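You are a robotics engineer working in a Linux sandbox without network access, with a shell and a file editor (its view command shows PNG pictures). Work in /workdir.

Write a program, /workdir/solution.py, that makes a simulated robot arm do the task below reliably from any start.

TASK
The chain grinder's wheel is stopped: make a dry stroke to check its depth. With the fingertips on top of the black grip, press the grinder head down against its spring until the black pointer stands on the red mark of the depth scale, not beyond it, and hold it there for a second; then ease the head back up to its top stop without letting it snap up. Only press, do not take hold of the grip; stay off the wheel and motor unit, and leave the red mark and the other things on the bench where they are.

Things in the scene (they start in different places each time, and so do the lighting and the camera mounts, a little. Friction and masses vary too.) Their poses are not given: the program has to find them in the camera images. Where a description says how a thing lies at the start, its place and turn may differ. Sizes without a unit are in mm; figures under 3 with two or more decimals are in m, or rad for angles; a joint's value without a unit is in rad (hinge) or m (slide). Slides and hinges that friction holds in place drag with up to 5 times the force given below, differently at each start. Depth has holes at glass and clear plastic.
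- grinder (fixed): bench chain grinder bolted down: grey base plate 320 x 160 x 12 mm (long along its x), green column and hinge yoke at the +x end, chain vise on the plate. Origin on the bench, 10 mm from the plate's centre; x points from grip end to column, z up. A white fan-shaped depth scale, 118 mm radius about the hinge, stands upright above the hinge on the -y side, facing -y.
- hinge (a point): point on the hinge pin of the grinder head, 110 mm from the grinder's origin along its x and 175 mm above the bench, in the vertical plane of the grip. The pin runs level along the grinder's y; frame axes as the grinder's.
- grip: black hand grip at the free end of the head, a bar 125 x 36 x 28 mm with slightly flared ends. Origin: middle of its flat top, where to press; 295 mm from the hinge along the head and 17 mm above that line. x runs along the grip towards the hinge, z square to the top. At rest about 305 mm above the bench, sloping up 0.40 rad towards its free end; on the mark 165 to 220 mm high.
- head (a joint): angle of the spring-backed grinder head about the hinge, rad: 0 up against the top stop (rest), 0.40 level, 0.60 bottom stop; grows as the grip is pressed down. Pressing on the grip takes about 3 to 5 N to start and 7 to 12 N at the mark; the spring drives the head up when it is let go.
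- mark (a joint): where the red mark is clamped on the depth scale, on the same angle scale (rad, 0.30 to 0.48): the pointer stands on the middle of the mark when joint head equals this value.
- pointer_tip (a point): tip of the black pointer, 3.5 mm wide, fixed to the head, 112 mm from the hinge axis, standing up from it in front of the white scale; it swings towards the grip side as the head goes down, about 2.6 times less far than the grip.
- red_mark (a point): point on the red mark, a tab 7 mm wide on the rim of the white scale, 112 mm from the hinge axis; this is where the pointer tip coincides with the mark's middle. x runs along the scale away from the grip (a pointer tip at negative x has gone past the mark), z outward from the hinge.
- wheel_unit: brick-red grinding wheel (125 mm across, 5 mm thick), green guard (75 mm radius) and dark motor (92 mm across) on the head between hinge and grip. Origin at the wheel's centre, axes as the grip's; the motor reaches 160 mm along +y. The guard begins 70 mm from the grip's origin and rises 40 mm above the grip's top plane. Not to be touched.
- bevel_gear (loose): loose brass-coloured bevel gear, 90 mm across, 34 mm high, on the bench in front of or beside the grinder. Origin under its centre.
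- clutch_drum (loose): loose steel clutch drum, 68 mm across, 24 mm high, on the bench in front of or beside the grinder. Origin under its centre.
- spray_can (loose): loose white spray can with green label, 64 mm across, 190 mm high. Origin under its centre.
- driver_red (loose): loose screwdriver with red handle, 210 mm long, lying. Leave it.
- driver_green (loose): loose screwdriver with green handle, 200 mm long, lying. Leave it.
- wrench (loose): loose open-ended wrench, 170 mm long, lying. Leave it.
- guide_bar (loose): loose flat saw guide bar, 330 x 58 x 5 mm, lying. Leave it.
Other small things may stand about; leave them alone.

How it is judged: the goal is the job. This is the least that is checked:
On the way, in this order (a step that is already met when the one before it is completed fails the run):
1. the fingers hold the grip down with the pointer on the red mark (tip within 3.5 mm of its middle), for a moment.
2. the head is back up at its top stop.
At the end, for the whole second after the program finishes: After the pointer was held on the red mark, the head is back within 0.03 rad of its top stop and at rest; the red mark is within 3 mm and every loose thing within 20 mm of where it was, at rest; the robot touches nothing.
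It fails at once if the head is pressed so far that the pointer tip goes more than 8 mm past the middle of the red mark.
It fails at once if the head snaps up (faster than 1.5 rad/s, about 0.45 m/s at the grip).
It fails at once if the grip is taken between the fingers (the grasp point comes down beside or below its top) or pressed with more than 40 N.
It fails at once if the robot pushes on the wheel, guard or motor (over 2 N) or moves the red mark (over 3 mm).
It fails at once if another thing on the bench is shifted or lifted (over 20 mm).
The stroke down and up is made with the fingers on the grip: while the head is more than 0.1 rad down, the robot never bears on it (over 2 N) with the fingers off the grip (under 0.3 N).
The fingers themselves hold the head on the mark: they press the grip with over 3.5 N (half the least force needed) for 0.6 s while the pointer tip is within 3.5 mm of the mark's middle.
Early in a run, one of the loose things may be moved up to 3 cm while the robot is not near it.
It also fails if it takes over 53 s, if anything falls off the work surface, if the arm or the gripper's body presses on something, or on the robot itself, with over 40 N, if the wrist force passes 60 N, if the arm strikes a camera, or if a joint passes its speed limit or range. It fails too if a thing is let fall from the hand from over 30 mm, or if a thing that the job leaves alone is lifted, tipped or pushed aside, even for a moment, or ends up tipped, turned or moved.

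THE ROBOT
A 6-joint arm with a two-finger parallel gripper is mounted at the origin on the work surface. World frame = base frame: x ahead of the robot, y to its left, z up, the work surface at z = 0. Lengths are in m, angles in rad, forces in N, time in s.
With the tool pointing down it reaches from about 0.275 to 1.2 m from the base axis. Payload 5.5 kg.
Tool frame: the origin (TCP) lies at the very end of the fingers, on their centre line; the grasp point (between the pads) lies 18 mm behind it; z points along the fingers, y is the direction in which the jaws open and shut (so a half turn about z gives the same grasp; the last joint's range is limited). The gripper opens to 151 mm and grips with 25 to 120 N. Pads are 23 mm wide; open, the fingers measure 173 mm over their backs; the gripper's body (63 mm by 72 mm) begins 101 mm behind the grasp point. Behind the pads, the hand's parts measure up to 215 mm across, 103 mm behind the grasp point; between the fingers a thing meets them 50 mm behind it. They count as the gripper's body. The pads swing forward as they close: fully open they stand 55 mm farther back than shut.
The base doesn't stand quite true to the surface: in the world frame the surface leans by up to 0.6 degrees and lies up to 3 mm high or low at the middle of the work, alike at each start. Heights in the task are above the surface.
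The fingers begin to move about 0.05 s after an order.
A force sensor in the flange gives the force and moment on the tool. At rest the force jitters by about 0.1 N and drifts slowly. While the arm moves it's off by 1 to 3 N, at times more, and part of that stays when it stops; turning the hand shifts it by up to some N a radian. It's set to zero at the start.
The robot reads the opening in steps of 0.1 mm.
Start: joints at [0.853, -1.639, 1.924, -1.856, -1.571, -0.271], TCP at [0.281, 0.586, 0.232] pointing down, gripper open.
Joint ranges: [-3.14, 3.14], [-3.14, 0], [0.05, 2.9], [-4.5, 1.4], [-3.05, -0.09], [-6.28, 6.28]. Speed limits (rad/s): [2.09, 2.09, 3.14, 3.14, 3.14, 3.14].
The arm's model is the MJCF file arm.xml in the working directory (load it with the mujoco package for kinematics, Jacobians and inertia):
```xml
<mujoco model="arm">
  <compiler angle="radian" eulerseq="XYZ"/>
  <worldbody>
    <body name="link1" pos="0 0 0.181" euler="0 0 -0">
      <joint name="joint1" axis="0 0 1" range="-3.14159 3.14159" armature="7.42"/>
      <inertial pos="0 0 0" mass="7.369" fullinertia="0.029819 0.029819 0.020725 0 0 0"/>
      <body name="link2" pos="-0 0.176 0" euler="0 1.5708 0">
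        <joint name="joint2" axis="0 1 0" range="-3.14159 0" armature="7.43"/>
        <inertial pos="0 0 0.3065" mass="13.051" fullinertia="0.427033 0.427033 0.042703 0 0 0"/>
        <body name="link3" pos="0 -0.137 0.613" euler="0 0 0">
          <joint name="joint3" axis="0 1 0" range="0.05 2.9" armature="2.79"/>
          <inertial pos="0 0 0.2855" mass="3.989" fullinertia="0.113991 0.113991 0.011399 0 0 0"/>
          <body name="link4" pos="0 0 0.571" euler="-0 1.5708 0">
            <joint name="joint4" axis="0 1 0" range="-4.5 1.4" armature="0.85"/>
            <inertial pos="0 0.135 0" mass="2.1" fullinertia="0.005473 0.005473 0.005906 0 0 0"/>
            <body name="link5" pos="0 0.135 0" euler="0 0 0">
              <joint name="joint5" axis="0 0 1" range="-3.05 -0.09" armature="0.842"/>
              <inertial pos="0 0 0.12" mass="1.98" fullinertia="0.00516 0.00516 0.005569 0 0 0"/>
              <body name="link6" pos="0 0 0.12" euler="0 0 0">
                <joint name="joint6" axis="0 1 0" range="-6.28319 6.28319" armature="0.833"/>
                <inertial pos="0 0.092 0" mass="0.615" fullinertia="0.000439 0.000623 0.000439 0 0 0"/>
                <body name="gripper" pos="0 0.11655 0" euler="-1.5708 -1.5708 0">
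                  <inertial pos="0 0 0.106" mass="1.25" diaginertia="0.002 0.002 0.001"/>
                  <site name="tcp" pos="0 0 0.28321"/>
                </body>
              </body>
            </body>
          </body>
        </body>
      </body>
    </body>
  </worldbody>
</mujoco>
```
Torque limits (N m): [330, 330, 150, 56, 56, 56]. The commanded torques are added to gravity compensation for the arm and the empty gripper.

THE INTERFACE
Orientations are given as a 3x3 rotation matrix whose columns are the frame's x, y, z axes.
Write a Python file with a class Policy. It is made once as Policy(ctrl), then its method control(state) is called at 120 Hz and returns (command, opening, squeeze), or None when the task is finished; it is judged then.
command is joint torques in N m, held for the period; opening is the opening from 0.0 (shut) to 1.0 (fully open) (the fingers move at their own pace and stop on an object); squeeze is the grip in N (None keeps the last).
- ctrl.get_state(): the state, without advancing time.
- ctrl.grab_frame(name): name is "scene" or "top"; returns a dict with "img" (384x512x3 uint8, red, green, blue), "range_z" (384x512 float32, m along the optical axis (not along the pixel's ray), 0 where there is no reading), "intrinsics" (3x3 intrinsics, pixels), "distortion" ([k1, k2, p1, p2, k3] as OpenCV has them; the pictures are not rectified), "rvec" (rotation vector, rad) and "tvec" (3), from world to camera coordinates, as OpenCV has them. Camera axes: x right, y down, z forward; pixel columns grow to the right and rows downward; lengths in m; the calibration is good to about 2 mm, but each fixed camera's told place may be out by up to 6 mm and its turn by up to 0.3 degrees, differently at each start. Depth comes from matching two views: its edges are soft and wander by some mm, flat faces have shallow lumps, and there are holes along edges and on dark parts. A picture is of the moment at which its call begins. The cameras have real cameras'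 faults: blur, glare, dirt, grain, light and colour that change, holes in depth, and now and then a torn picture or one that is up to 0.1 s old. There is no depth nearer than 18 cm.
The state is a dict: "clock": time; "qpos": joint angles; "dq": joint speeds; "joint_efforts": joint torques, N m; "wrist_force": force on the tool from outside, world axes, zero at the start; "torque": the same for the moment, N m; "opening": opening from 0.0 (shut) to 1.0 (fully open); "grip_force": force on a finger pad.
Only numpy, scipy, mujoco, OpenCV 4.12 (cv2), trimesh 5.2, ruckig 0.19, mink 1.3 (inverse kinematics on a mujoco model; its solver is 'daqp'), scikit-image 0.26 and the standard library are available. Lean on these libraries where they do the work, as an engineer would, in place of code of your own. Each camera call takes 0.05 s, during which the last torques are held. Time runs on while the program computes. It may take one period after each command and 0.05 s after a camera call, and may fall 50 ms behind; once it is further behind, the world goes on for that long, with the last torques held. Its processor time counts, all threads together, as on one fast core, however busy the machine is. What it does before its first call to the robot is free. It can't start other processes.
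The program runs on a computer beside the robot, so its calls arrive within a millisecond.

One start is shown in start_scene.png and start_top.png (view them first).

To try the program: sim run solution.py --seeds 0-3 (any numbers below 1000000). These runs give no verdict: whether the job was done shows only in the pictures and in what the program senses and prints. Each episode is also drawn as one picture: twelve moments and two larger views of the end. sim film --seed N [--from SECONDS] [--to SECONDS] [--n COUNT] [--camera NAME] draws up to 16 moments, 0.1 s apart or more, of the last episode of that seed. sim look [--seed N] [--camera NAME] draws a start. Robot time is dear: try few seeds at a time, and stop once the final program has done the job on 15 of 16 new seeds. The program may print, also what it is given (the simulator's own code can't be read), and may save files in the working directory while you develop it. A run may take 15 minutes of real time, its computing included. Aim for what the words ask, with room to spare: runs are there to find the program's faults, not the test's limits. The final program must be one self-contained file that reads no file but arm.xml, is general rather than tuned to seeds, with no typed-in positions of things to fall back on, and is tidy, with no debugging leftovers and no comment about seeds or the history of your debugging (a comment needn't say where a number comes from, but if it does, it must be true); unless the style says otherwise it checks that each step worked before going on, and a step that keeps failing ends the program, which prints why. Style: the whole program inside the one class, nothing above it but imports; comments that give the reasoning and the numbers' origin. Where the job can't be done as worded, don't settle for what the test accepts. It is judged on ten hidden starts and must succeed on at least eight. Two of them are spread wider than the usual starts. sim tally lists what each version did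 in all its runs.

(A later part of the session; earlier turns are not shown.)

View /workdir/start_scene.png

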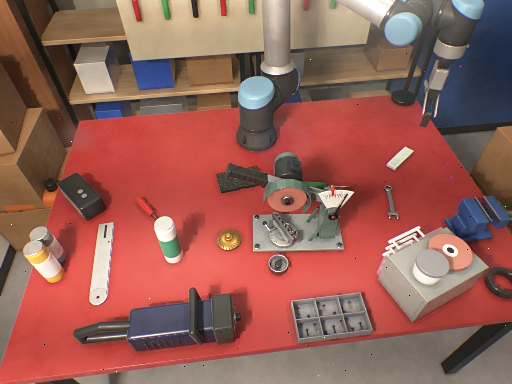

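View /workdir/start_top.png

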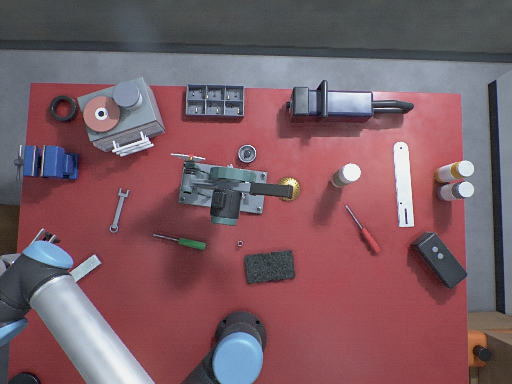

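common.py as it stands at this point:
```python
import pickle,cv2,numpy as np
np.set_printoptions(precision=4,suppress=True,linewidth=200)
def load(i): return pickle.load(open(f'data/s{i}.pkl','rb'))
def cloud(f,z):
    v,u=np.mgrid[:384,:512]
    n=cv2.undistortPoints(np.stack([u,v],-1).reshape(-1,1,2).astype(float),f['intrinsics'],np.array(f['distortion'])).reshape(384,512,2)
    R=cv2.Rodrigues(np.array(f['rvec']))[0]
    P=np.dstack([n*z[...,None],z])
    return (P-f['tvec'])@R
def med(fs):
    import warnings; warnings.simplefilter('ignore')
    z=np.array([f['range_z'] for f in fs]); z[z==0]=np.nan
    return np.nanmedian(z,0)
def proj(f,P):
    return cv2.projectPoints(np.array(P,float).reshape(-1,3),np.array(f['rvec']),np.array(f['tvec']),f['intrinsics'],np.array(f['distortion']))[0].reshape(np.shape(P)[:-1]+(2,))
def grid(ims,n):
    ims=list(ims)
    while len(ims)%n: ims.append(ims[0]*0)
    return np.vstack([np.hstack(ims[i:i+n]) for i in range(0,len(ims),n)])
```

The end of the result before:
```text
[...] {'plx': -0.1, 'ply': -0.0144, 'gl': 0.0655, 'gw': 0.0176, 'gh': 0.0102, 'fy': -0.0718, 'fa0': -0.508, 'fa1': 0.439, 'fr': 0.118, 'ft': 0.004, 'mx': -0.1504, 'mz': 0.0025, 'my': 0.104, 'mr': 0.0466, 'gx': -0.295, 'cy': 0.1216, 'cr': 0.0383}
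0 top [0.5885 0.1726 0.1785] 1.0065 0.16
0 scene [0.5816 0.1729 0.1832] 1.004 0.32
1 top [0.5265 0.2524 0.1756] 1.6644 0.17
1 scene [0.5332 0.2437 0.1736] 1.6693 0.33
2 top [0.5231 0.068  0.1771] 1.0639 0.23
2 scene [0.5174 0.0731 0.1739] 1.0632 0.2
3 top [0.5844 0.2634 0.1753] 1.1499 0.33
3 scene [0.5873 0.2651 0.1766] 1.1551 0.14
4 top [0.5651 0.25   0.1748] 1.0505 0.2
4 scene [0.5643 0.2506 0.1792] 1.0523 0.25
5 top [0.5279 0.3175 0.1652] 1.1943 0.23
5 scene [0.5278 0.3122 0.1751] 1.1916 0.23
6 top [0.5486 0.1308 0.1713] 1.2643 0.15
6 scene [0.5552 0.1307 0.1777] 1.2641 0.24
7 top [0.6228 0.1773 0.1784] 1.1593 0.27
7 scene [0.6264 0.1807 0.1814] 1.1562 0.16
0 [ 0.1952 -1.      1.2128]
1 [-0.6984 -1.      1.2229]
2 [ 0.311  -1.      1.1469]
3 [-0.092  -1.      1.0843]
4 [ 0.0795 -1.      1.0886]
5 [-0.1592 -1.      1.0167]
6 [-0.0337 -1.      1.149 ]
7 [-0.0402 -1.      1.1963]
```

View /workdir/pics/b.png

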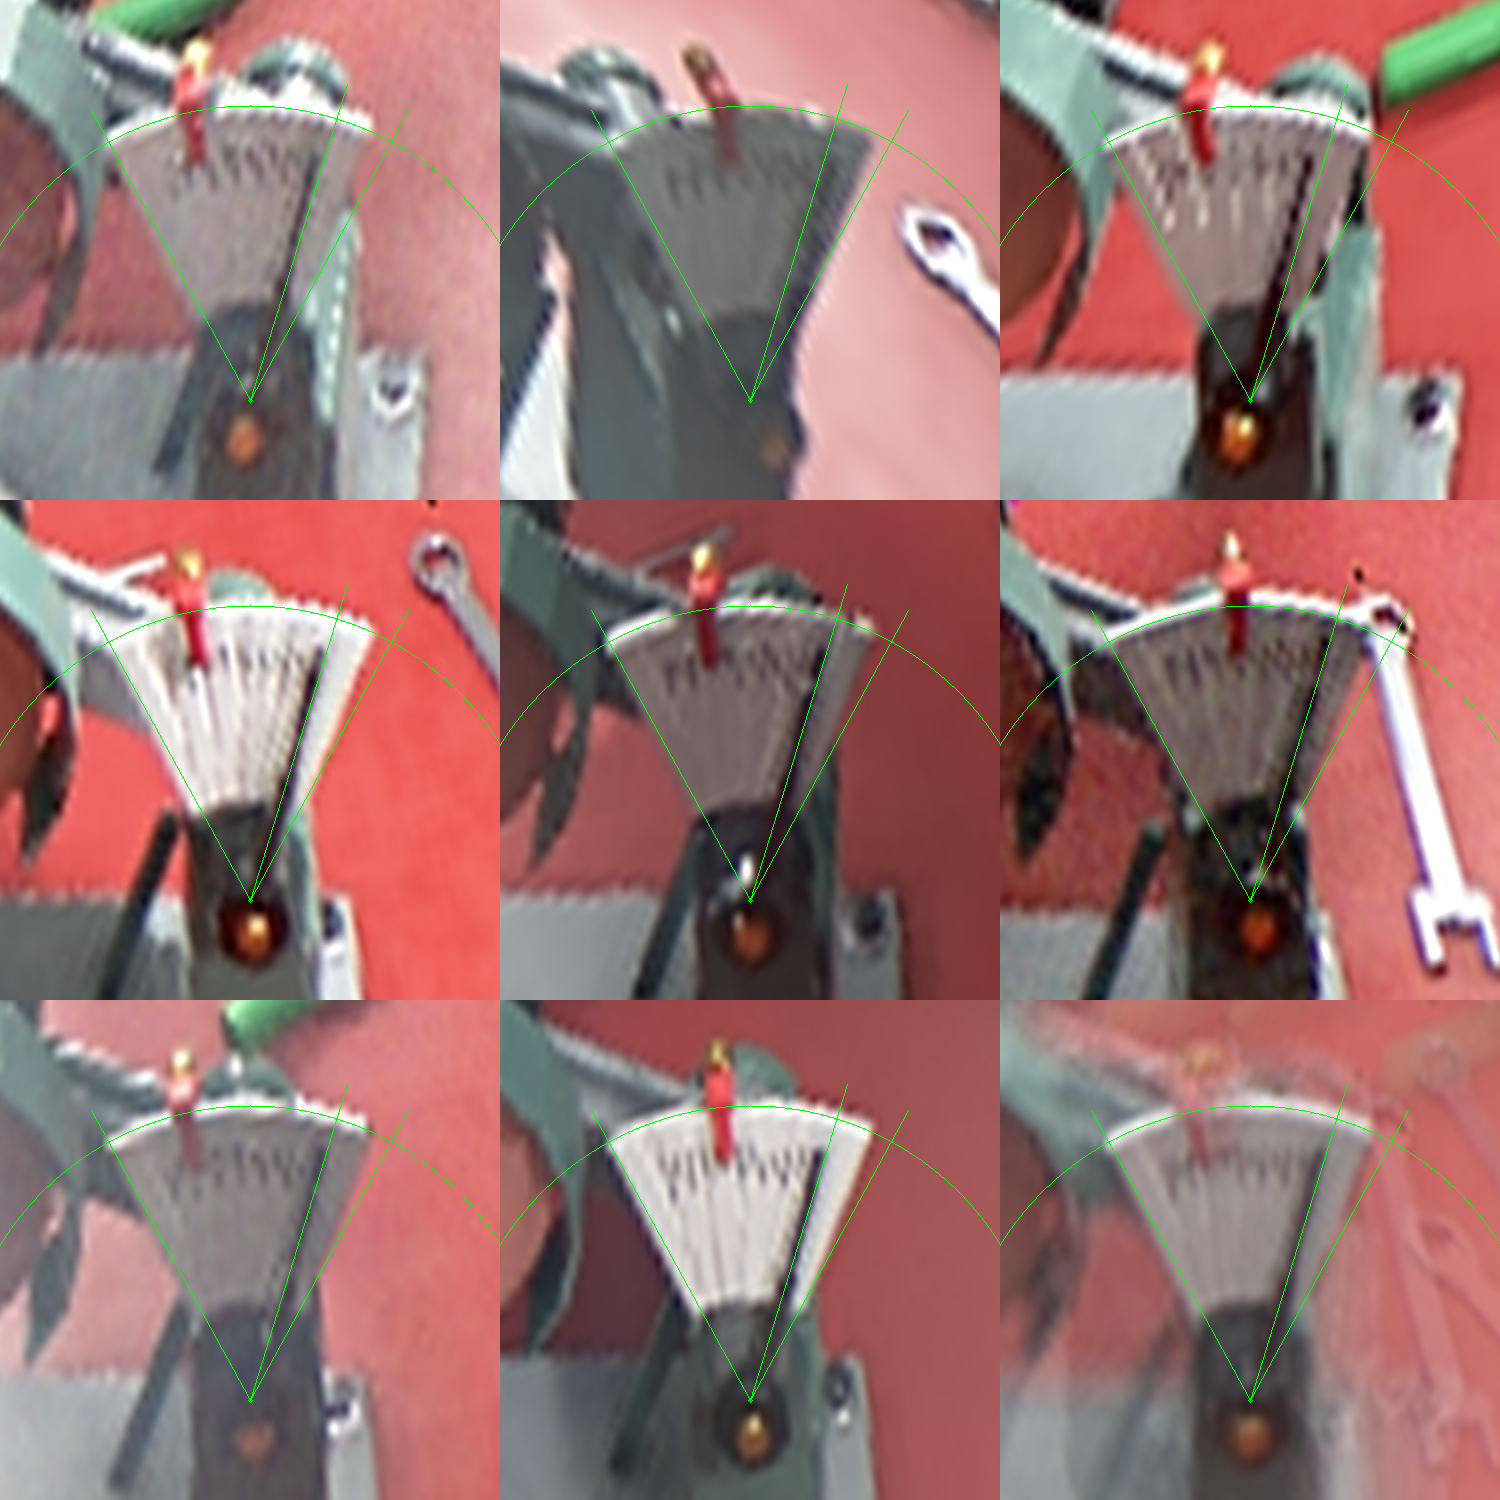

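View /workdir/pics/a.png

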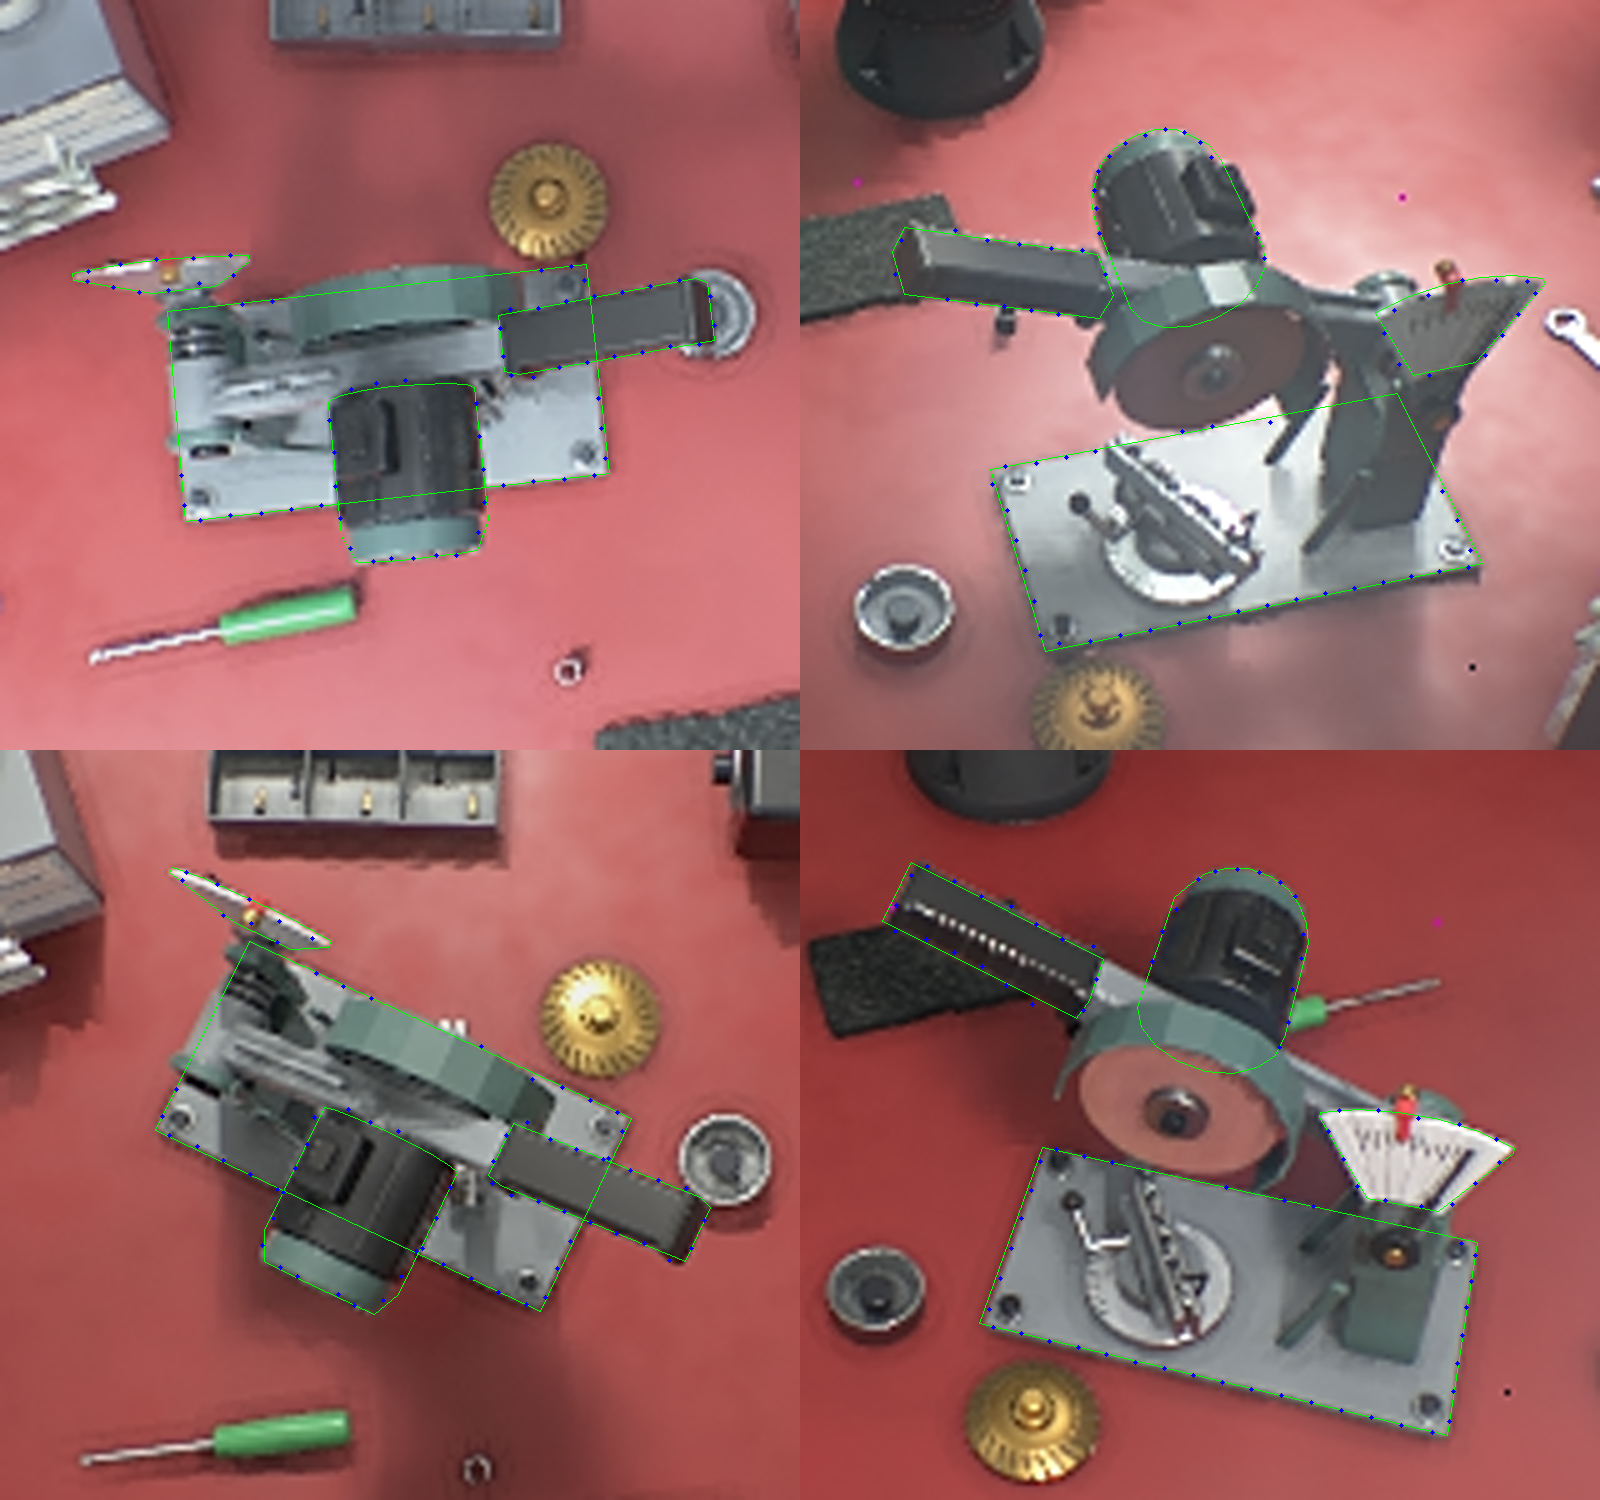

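```bash
cd /workdir; export OMP_NUM_THREADS=1; cat > solution.py <<'E'
import itertools
from collections import deque
from types import SimpleNamespace

import cv2
import mink
import mujoco
import numpy as np
from scipy import ndimage
from scipy.optimize import least_squares
from scipy.spatial.transform import Rotation


class Policy:
    """Dry stroke of a chain grinder."""

    class Failed(Exception):
        """A step did not work; the message says why."""

    DT = 1 / 120
    HINGE_HEIGHT = 0.175
    LEVEL = 0.40
    GRIP = np.array([-0.295, 0.0, 0.017])
    MARK_RANGE = (0.30, 0.48)

    SCALE_Y = -0.071
    MARK_Y = -0.0745
    POINTER_Y = -0.079
    POINTER_LEAN = 0.25

    BANDWIDTH = 28.0

    def __init__(self, ctrl):
        self.ctrl = ctrl
        self.model = mujoco.MjModel.from_xml_path("arm.xml")
        self.model.opt.gravity[:] = 0
        self.data = mujoco.MjData(self.model)
        self.ik = mink.Configuration(self.model)
        self.ik_task = mink.FrameTask("tcp", "site", position_cost=1.0, orientation_cost=0.3)
        self.outlines = self.grinder_outlines()
        self.state = None
        self.q_ref = None
        self.dq_ref = np.zeros(6)
        self.integral = np.zeros(6)
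        self.torques = deque([np.zeros(6)], maxlen=8)
        self.forces = deque(maxlen=6)
        self.steps = self.job()

    def control(self, state):
        self.state = state
        self.forces.append(state["wrist_force"])
        try:
            torque = next(self.steps)
        except StopIteration:
            return None
        except self.Failed as why:
            print(f"Stopped: {why}")
            return None
        return torque, 0.0, 25.0

    # ---- the job

    def job(self):
        self.q_ref = np.array(self.state["qpos"])
        top = yield from self.look("top", 5)
        scene = yield from self.look("scene", 10)
        self.survey(top, scene)
        yield from self.approach()
        yield from self.touch()
        a = 0.0
        self.readings = []
        for b in np.r_[0.1, 0.17, self.mark - np.array([0.09, 0.06, 0.03, 0.0])]:
            yield from self.swing(a, b)
            yield from self.wait(0.2)
            view = yield from self.look("scene", 4)
            self.readings.append((b, self.tool_pose(self.state["qpos"]), view))
            print(round(b, 3), self.read_pointer(view, b), self.push())
            a = b
        yield from self.wait(1.2)
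        yield from self.swing(a, 0.0)
        yield from self.follow(lambda s: self.on_grip(0.0, 0.06 * s), 1.5)

    def approach(self):
        start, turn = self.tool_pose(self.q_ref)
        over, square = self.on_grip(0.0, 0.13)
        raised = self.solve((np.r_[start[:2], over[2]], turn), self.q_ref, 30)
        yield from self.move_joints(raised)
        guess = raised.copy()
        guess[0] += np.arctan2(over[1], over[0]) - np.arctan2(start[1], start[0])
        if self.tool_pose(guess)[1][:, 1] @ square[:, 1] < 0:
            self.jaw_sign = -1
        yield from self.move_joints(self.solve(self.on_grip(0.0, 0.13), guess, 30))
        yield from self.follow(lambda s: self.on_grip(0.0, 0.13 - 0.105 * s), 1.0)
        yield from self.wait(0.3)

    def touch(self):
        gap = 0.025
        self.tare = np.mean(self.forces, axis=0)
        while self.push() < 2.5 and gap > -0.02:
            gap -= 0.012 * self.DT
            yield self.servo(self.solve(self.on_grip(0.0, gap), self.q_ref))
        print("gap", gap)
        self.hinge = self.hinge + gap * (self.axes @ self.head_axes(0.0))[:, 2]

    def swing(self, start, end):
        yield from self.follow(lambda s: self.on_grip(start + s * (end - start)), 0.4 + abs(end - start) / 0.15)

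    def on_grip(self, angle, gap=0.0):
        head = self.axes @ self.head_axes(angle)
        y, z = self.jaw_sign * head[:, 0], -head[:, 2]
        return self.hinge + head @ (self.GRIP + [0, 0, gap]), np.column_stack([np.cross(y, z), y, z])

    def push(self):
        return -(np.mean(self.forces, axis=0) - self.tare) @ self.tool_pose(self.state["qpos"])[1][:, 2]

    # ---- arm

    def tool_pose(self, q):
        self.data.qpos[:] = q
        mujoco.mj_kinematics(self.model, self.data)
        tcp = self.data.site("tcp")
        return tcp.xpos.copy(), tcp.xmat.reshape(3, 3).copy()

    def solve(self, pose, guess, rounds=1):
        self.ik.update(guess)
        self.ik_task.set_target(mink.SE3.from_rotation_and_translation(mink.SO3.from_matrix(pose[1]), pose[0]))
        for _ in range(rounds):
            step = mink.solve_ik(self.ik, [self.ik_task], 1.0, "daqp", damping=1e-8)
            self.ik.integrate_inplace(step / max(1.0, np.abs(step).max() / 0.2), 1.0)
        if np.linalg.norm(self.ik_task.compute_error(self.ik)) > 0.002:
            raise self.Failed("the arm cannot reach the grip")
        return self.ik.q

    def servo(self, q_ref):
        q, dq, w = self.state["qpos"], self.state["dq"], self.BANDWIDTH
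        dq_ref = (q_ref - self.q_ref) / self.DT
        ddq_ref = np.clip((dq_ref - self.dq_ref) / self.DT, -5.0, 5.0)
        error = self.q_ref - q
        self.integral += error * self.DT
        self.data.qpos[:], self.data.qvel[:] = q, dq
        self.data.qacc[:] = ddq_ref + 2 * w * (self.dq_ref - dq) + w**2 * (error + w / 5 * self.integral)
        mujoco.mj_inverse(self.model, self.data)
        self.q_ref, self.dq_ref = q_ref, dq_ref
        self.torques.append(self.data.qfrc_inverse.copy())
        return self.torques[-1]

    def ramp(self, seconds):
        t = np.linspace(0, 1, round(seconds / self.DT) + 1)[1:]
        return t**3 * (10 - 15 * t + 6 * t**2)

    def move_joints(self, goal):
        start = self.q_ref
        for s in self.ramp(0.6 + np.abs(goal - start).max() / 0.7):
            yield self.servo(start + s * (goal - start))

    def follow(self, path, seconds):
        for s in self.ramp(seconds):
            yield self.servo(self.solve(path(s), self.q_ref))

    def wait(self, seconds):
        for _ in range(round(seconds / self.DT)):
            yield self.servo(self.q_ref)

    # ---- cameras

    def look(self, name, count):
        frames = []
        for _ in range(count):
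            yield from self.wait(0.07)
            yield np.mean(self.torques, axis=0)
            frames.append(self.ctrl.grab_frame(name))
            self.state = self.ctrl.get_state()
        return self.merge(frames)

    @staticmethod
    def merge(frames):
        first = frames[0]
        rvec, tvec = np.asarray(first["rvec"], float), np.asarray(first["tvec"], float)
        return SimpleNamespace(
            image=np.mean([f["img"] for f in frames], axis=0, dtype=np.float32),
            depths=[f["range_z"] for f in frames],
            lens=(np.asarray(first["intrinsics"], float), np.asarray(first["distortion"], float)),
            rvec=rvec, tvec=tvec, turn=cv2.Rodrigues(rvec)[0])

    @staticmethod
    def project(view, points):
        pixels = cv2.projectPoints(points.reshape(-1, 3), view.rvec, view.tvec, *view.lens)[0]
        return pixels.reshape(*points.shape[:-1], 2)

    @staticmethod
    def sample(image, pixels):
        flat = pixels.reshape(len(pixels), -1, 2).astype(np.float32)
        colours = cv2.remap(image, flat, None, cv2.INTER_CUBIC, borderMode=cv2.BORDER_REPLICATE)
        return colours.reshape(*pixels.shape[:-1], 3)

    def add_depth(self, view):
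        stack = np.sort(view.depths, axis=0)
        holes = (stack == 0).sum(axis=0)
        middle = np.minimum((holes + len(stack)) // 2, len(stack) - 1)
        view.depth = np.take_along_axis(stack, middle[None], axis=0)[0]
        rows, cols = np.nonzero(view.depth)
        rays = cv2.undistortPoints(np.column_stack([cols, rows]).astype(float)[:, None], *view.lens)[:, 0]
        points = (np.column_stack([rays, np.ones(len(rays))]) * view.depth[rows, cols, None] - view.tvec) @ view.turn
        view.points = points[(points[:, 0] > 0.1) & (np.hypot(points[:, 0], points[:, 1]) < 1.2)]
        low = view.points[np.abs(view.points[:, 2]) < 0.025][::15]
        if len(low) < 200:
            raise self.Failed("a camera does not see the bench")
        terms = np.column_stack([low[:, :2], np.ones(len(low))])
        view.bench = least_squares(lambda k: terms @ k - low[:, 2], [0, 0, np.median(low[:, 2])],
                                   loss="cauchy", f_scale=0.003).x

    # ---- finding the grinder

    def head_axes(self, angle):
        return Rotation.from_rotvec([0, self.LEVEL - angle, 0]).as_matrix()

    def grinder_frame(self, bench, place):
        x, y, yaw = place
        lean = Rotation.from_rotvec([bench[1], -bench[0], 0])
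        axes = (lean * Rotation.from_rotvec([0, 0, yaw])).as_matrix()
        return np.array([x, y, bench @ [x, y, 1] + self.HINGE_HEIGHT]), axes

    @staticmethod
    def box(centre, half):
        return np.array(list(itertools.product((-1, 1), repeat=3))) * half + centre

    @staticmethod
    def arc(radius, y, angles):
        return np.column_stack([radius * np.sin(angles), np.full(len(angles), y), radius * np.cos(angles)])

    def grinder_outlines(self):
        ring, fan = np.linspace(0, 2 * np.pi, 16, endpoint=False), np.linspace(-0.51, 0.43, 6)
        faces = (self.SCALE_Y, self.SCALE_Y + 0.004)
        motor = np.vstack([self.arc(0.046, 0.020, ring), self.arc(0.046, 0.104, ring), self.arc(0.038, 0.122, ring)])
        rest = self.head_axes(0.0).T
        return {
            "plate": self.box([-0.100, -0.013, 0.012 - self.HINGE_HEIGHT], [0.160, 0.080, 0.0]),
            "grip": self.box([-0.295, 0.0, 0.003], [0.065, 0.0175, 0.011]) @ rest,
            "motor": (motor + [-0.151, 0.0, 0.0025]) @ rest,
            "scale": np.vstack([self.arc(r, y, fan) for r in (0.045, 0.118) for y in faces]),
        }

    def rough_place(self, view):
        cell, half = 0.005, 44
        height = view.points[:, 2] - view.points[:, :2] @ view.bench[:2] - view.bench[2]
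        high = view.points[(height > 0.16) & (height < 0.36), :2]
        corner = np.array([-0.1, -1.2])
        seen = np.zeros((481, 261), np.float32)
        cols, rows = np.round((high - corner) / cell).astype(int).T
        seen[rows, cols] = 1
        seen = cv2.morphologyEx(seen, cv2.MORPH_CLOSE, np.ones((3, 3)))
        middle = np.array([-0.14, 0.0])
        parts = [self.outlines[name] for name in ("grip", "motor", "scale")]
        parts += [self.box([-0.11, 0, 0], [0.11, 0.014, 0]), self.box([-0.145, -0.035, 0], [0.075, 0.017, 0]),
                  self.box([0, -0.015, 0], [0.02, 0.05, 0])]

        def match(yaw):
            turn = Rotation.from_rotvec([0, 0, yaw]).as_matrix()[:2, :2]
            shape = np.zeros((2 * half + 1, 2 * half + 1), np.float32)
            for part in parts:
                corners = np.round((part[:, :2] - middle) @ turn.T / cell + half).astype(np.int32)
                cv2.fillConvexPoly(shape, cv2.convexHull(corners), 1.0)
            _, score, _, at = cv2.minMaxLoc(cv2.matchTemplate(seen, shape - 0.3, cv2.TM_CCORR))
            return score / (0.7 * shape.sum()), *(corner + np.add(at, half) * cell - turn @ middle), yaw

        yaw = max(map(match, np.radians(np.arange(-180, 180, 8))))[3]
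        score, *place = max(map(match, yaw + np.radians(np.arange(-6, 7))))
        self.dbg = [round(score, 2)]
        if score < 0.5:
            raise self.Failed("nothing on the bench has the shape of the grinder's head")
        return np.array(place)

    def edge_profiles(self, view, place, reach):
        hinge, axes = self.grinder_frame(view.bench, place)
        points, along = [], []
        for part in self.outlines.values():
            pixels = self.project(view, part @ axes.T + hinge)
            hull = cv2.convexHull(pixels.astype(np.float32), returnPoints=False).ravel()
            for a, b in zip(hull, np.roll(hull, -1)):
                length = np.linalg.norm(pixels[b] - pixels[a])
                count = round(length / 6)
                for k in range(count):
                    points.append(part[a] + (k + 0.5) / count * (part[b] - part[a]))
                    along.append((pixels[b] - pixels[a]) / length)
        points, along = np.array(points), np.array(along)
        world = points @ axes.T + hinge
        pixels = self.project(view, world)
        depth = ndimage.map_coordinates(view.depth, pixels.T[::-1], order=0)
        shown = (depth == 0) | (depth > world @ view.turn[2] + view.tvec[2] - 0.03)
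        points, pixels, along = points[shown], pixels[shown], along[shown]
        across = along[:, ::-1] * [1, -1]
        offsets = np.arange(-reach - 0.5, reach + 0.51, 0.125)
        patch = (pixels[:, None, None] + across[:, None, None] * offsets[:, None, None]
                 + along[:, None, None] * np.linspace(-2.5, 2.5, 6)[:, None])
        colours = self.sample(view.image, patch).mean(axis=2)
        contrast = np.linalg.norm(colours[:, 8:] - colours[:, :-8], axis=2)
        return points, pixels, across, offsets[4:-4], contrast

    def fit_place(self, view, place):
        def moved(trial):
            hinge, axes = self.grinder_frame(view.bench, trial)
            return np.sum((self.project(view, points @ axes.T + hinge) - pixels) * across, axis=1)

        points, pixels, across, offsets, contrast = self.edge_profiles(view, place, 12)
        slopes = np.array([moved(place + step) for step in 1e-3 * np.eye(3)]) / 1e-3
        shifts = np.linspace(-0.024, 0.024, 17)
        trials = np.array(list(itertools.product(shifts, shifts, np.linspace(-0.06, 0.06, 11))))
        votes = ndimage.gaussian_filter1d(contrast / (contrast.max(axis=1, keepdims=True) + 20), 4, axis=1)
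        index = np.searchsorted(offsets, trials @ slopes).clip(0, len(offsets) - 1)
        place = place + trials[votes[np.arange(len(points)), index].sum(axis=1).argmax()]
        for reach in (3, 2, 1.5):
            points, pixels, across, offsets, contrast = self.edge_profiles(view, place, reach)
            found = offsets[contrast.argmax(axis=1)]
            clear = (np.abs(found) < reach) & (contrast.max(axis=1) > 10)
            place = least_squares(lambda trial: (moved(trial) - found) * clear, place,
                                  loss="cauchy", f_scale=reach / 5).x
        share = np.mean(clear & (np.abs(moved(place) - found) < 0.7))
        self.dbg.append(round(share, 2))
        if share < 0.45:
            raise self.Failed("the grinder's outline does not fit the picture")
        return place

    def survey(self, top, scene):
        for view in (top, scene):
            self.add_depth(view)
        from_top = self.fit_place(top, self.rough_place(top))
        from_scene = self.fit_place(scene, from_top)
        self.hinge, self.axes = self.grinder_frame((top.bench + scene.bench) / 2, (from_top + from_scene) / 2)
        self.scale_frame = self.grinder_frame(scene.bench, from_scene)
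        self.jaw_sign = 1
        self.views = top, scene
        self.zero = self.read_pointer(scene, 0.0)
        m = self.read_mark(scene)
        self.mark = m[0]
        print(np.array(self.dbg), from_top.round(4), (from_scene - from_top).round(4), "zero", np.round(self.zero, 4), "mark", np.round(m, 4))

    # ---- reading the scale

    def scale_colours(self, view, y, radii, angles):
        hinge, axes = self.scale_frame
        points = np.array([self.arc(r, y, self.POINTER_LEAN - angles) for r in radii])
        return self.sample(view.image, self.project(view, points @ axes.T + hinge))

    def read_mark(self, view):
        angles = np.arange(0.18, 0.60, 0.002)
        red, green, _ = self.scale_colours(view, self.MARK_Y, np.linspace(0.102, 0.116, 8), angles).mean(axis=0).T
        redness = ndimage.gaussian_filter1d((red - green) / (red + green), 8)
        redness -= np.median(redness)
        return angles[redness.argmax()], redness.max()

    def read_pointer(self, view, near):
        angles = near + np.arange(-0.16, 0.1601, 0.002)
        grey = self.scale_colours(view, self.POINTER_Y, np.linspace(0.060, 0.105, 16), angles).mean(axis=(0, 2))
        line = ndimage.gaussian_filter1d(grey, 9, order=2)[45:-45] * 81 / np.median(grey)
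        return angles[45 + line.argmax()], line.max()
E
cat > off.py <<'E'
from common import *
from solution import Policy
import time
for i in range(8):
    d=load(i);p=Policy(None);t=time.process_time()
    p.survey(p.merge(d['top'][:5]),p.merge(d['scene']));print('   t',round(time.process_time()-t,2),p.views[0].bench,p.views[1].bench)
    print('   single', np.array([p.read_mark(p.merge([f]))[0] for f in d['scene']]),np.array([p.read_pointer(p.merge([f]),0)[0] for f in d['scene']]))
E
python3 off.py
```

```text
[0.9  0.86 0.75] [0.5896 0.1723 1.0044] [-0.0072 -0.     -0.006 ] zero [-0.002   0.1402] mark [0.428 0.261]
   t 0.21 [ 0.0066  0.001  -0.0003] [0.0025 0.0032 0.0057]
   single [0.424 0.428 0.428 0.428 0.428 0.432 0.43  0.428] [-0.002 -0.004  0.    -0.002 -0.002 -0.002  0.    -0.004]
[0.91 0.89 0.72] [0.5275 0.2531 1.6617] [ 0.0073 -0.009   0.001 ] zero [-0.052   0.0838] mark [0.364  0.1561]
   t 0.21 [ 0.0056  0.0043 -0.0033] [ 0.0082  0.0029 -0.0067]
   single [0.364 0.364 0.364 0.366 0.364 0.364 0.366 0.364] [-0.052 -0.052 -0.052 -0.052 -0.052 -0.052 -0.052 -0.052]
[0.9  0.79 0.78] [0.5239 0.0675 1.0679] [-0.0056  0.0049 -0.0117] zero [0.006  0.2178] mark [0.4 0.5]
   t 0.23 [ 0.0104 -0.0004 -0.0032] [ 0.008   0.0048 -0.0061]
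   single [0.4 0.4 0.4 0.4 0.4 0.4 0.4 0.4] [0.006 0.006 0.006 0.006 0.006 0.006 0.006 0.006]
[0.89 0.64 0.89] [0.5853 0.2634 1.1539] [0.003  0.0015 0.0001] zero [0.018  0.2176] mark [0.448  0.4931]
   t 0.23 [ 0.0068 -0.0037 -0.0025] [ 0.0086 -0.0019 -0.0034]
   single [0.448 0.448 0.448 0.448 0.448 0.448 0.448 0.448] [0.016 0.018 0.018 0.018 0.018 0.018 0.016 0.018]
[0.9  0.86 0.89] [0.566  0.2496 1.0478] [-0.0005  0.0008 -0.0002] zero [-0.006   0.1737] mark [0.398  0.4406]
   t 0.22 [ 0.0048 -0.0006 -0.0025] [0.0045 0.0005 0.0011]
   single [0.398 0.398 0.398 0.4   0.398 0.398 0.4   0.4  ] [-0.006 -0.006 -0.006 -0.006 -0.006 -0.006 -0.006 -0.006]
[0.89 0.78 0.84] [0.5288 0.3169 1.1934] [-0.0004 -0.0048 -0.0049] zero [0.006 0.154] mark [0.302  0.4757]
   t 0.22 [ 0.007  -0.     -0.0132] [ 0.0048 -0.002  -0.0024]
   single [0.302 0.304 0.298 0.304 0.306 0.304 0.296 0.3  ] [0.006 0.01  0.006 0.006 0.004 0.004 0.004 0.008]
[0.9  0.85 0.75] [0.5498 0.1309 1.2618] [ 0.0064 -0.0001 -0.0019] zero [0.002  0.0914] mark [0.464  0.1291]
   t 0.22 [ 0.0078 -0.0049 -0.0071] [ 0.0089 -0.0004 -0.0026]
   single [0.468 0.462 0.464 0.466 0.466 0.462 0.458 0.466] [0.    0.    0.002 0.004 0.    0.    0.002 0.002]
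[0.9  0.76 0.77] [0.624  0.1771 1.156 ] [ 0.0037  0.0035 -0.0007] zero [0.016  0.2047] mark [0.35   0.3779]
   t 0.22 [ 0.0104 -0.0013 -0.0027] [0.0034 0.0005 0.0041]
   single [0.35 0.35 0.35 0.35 0.35 0.35 0.35 0.35] [0.016 0.016 0.016 0.016 0.016 0.016 0.016 0.016]
```

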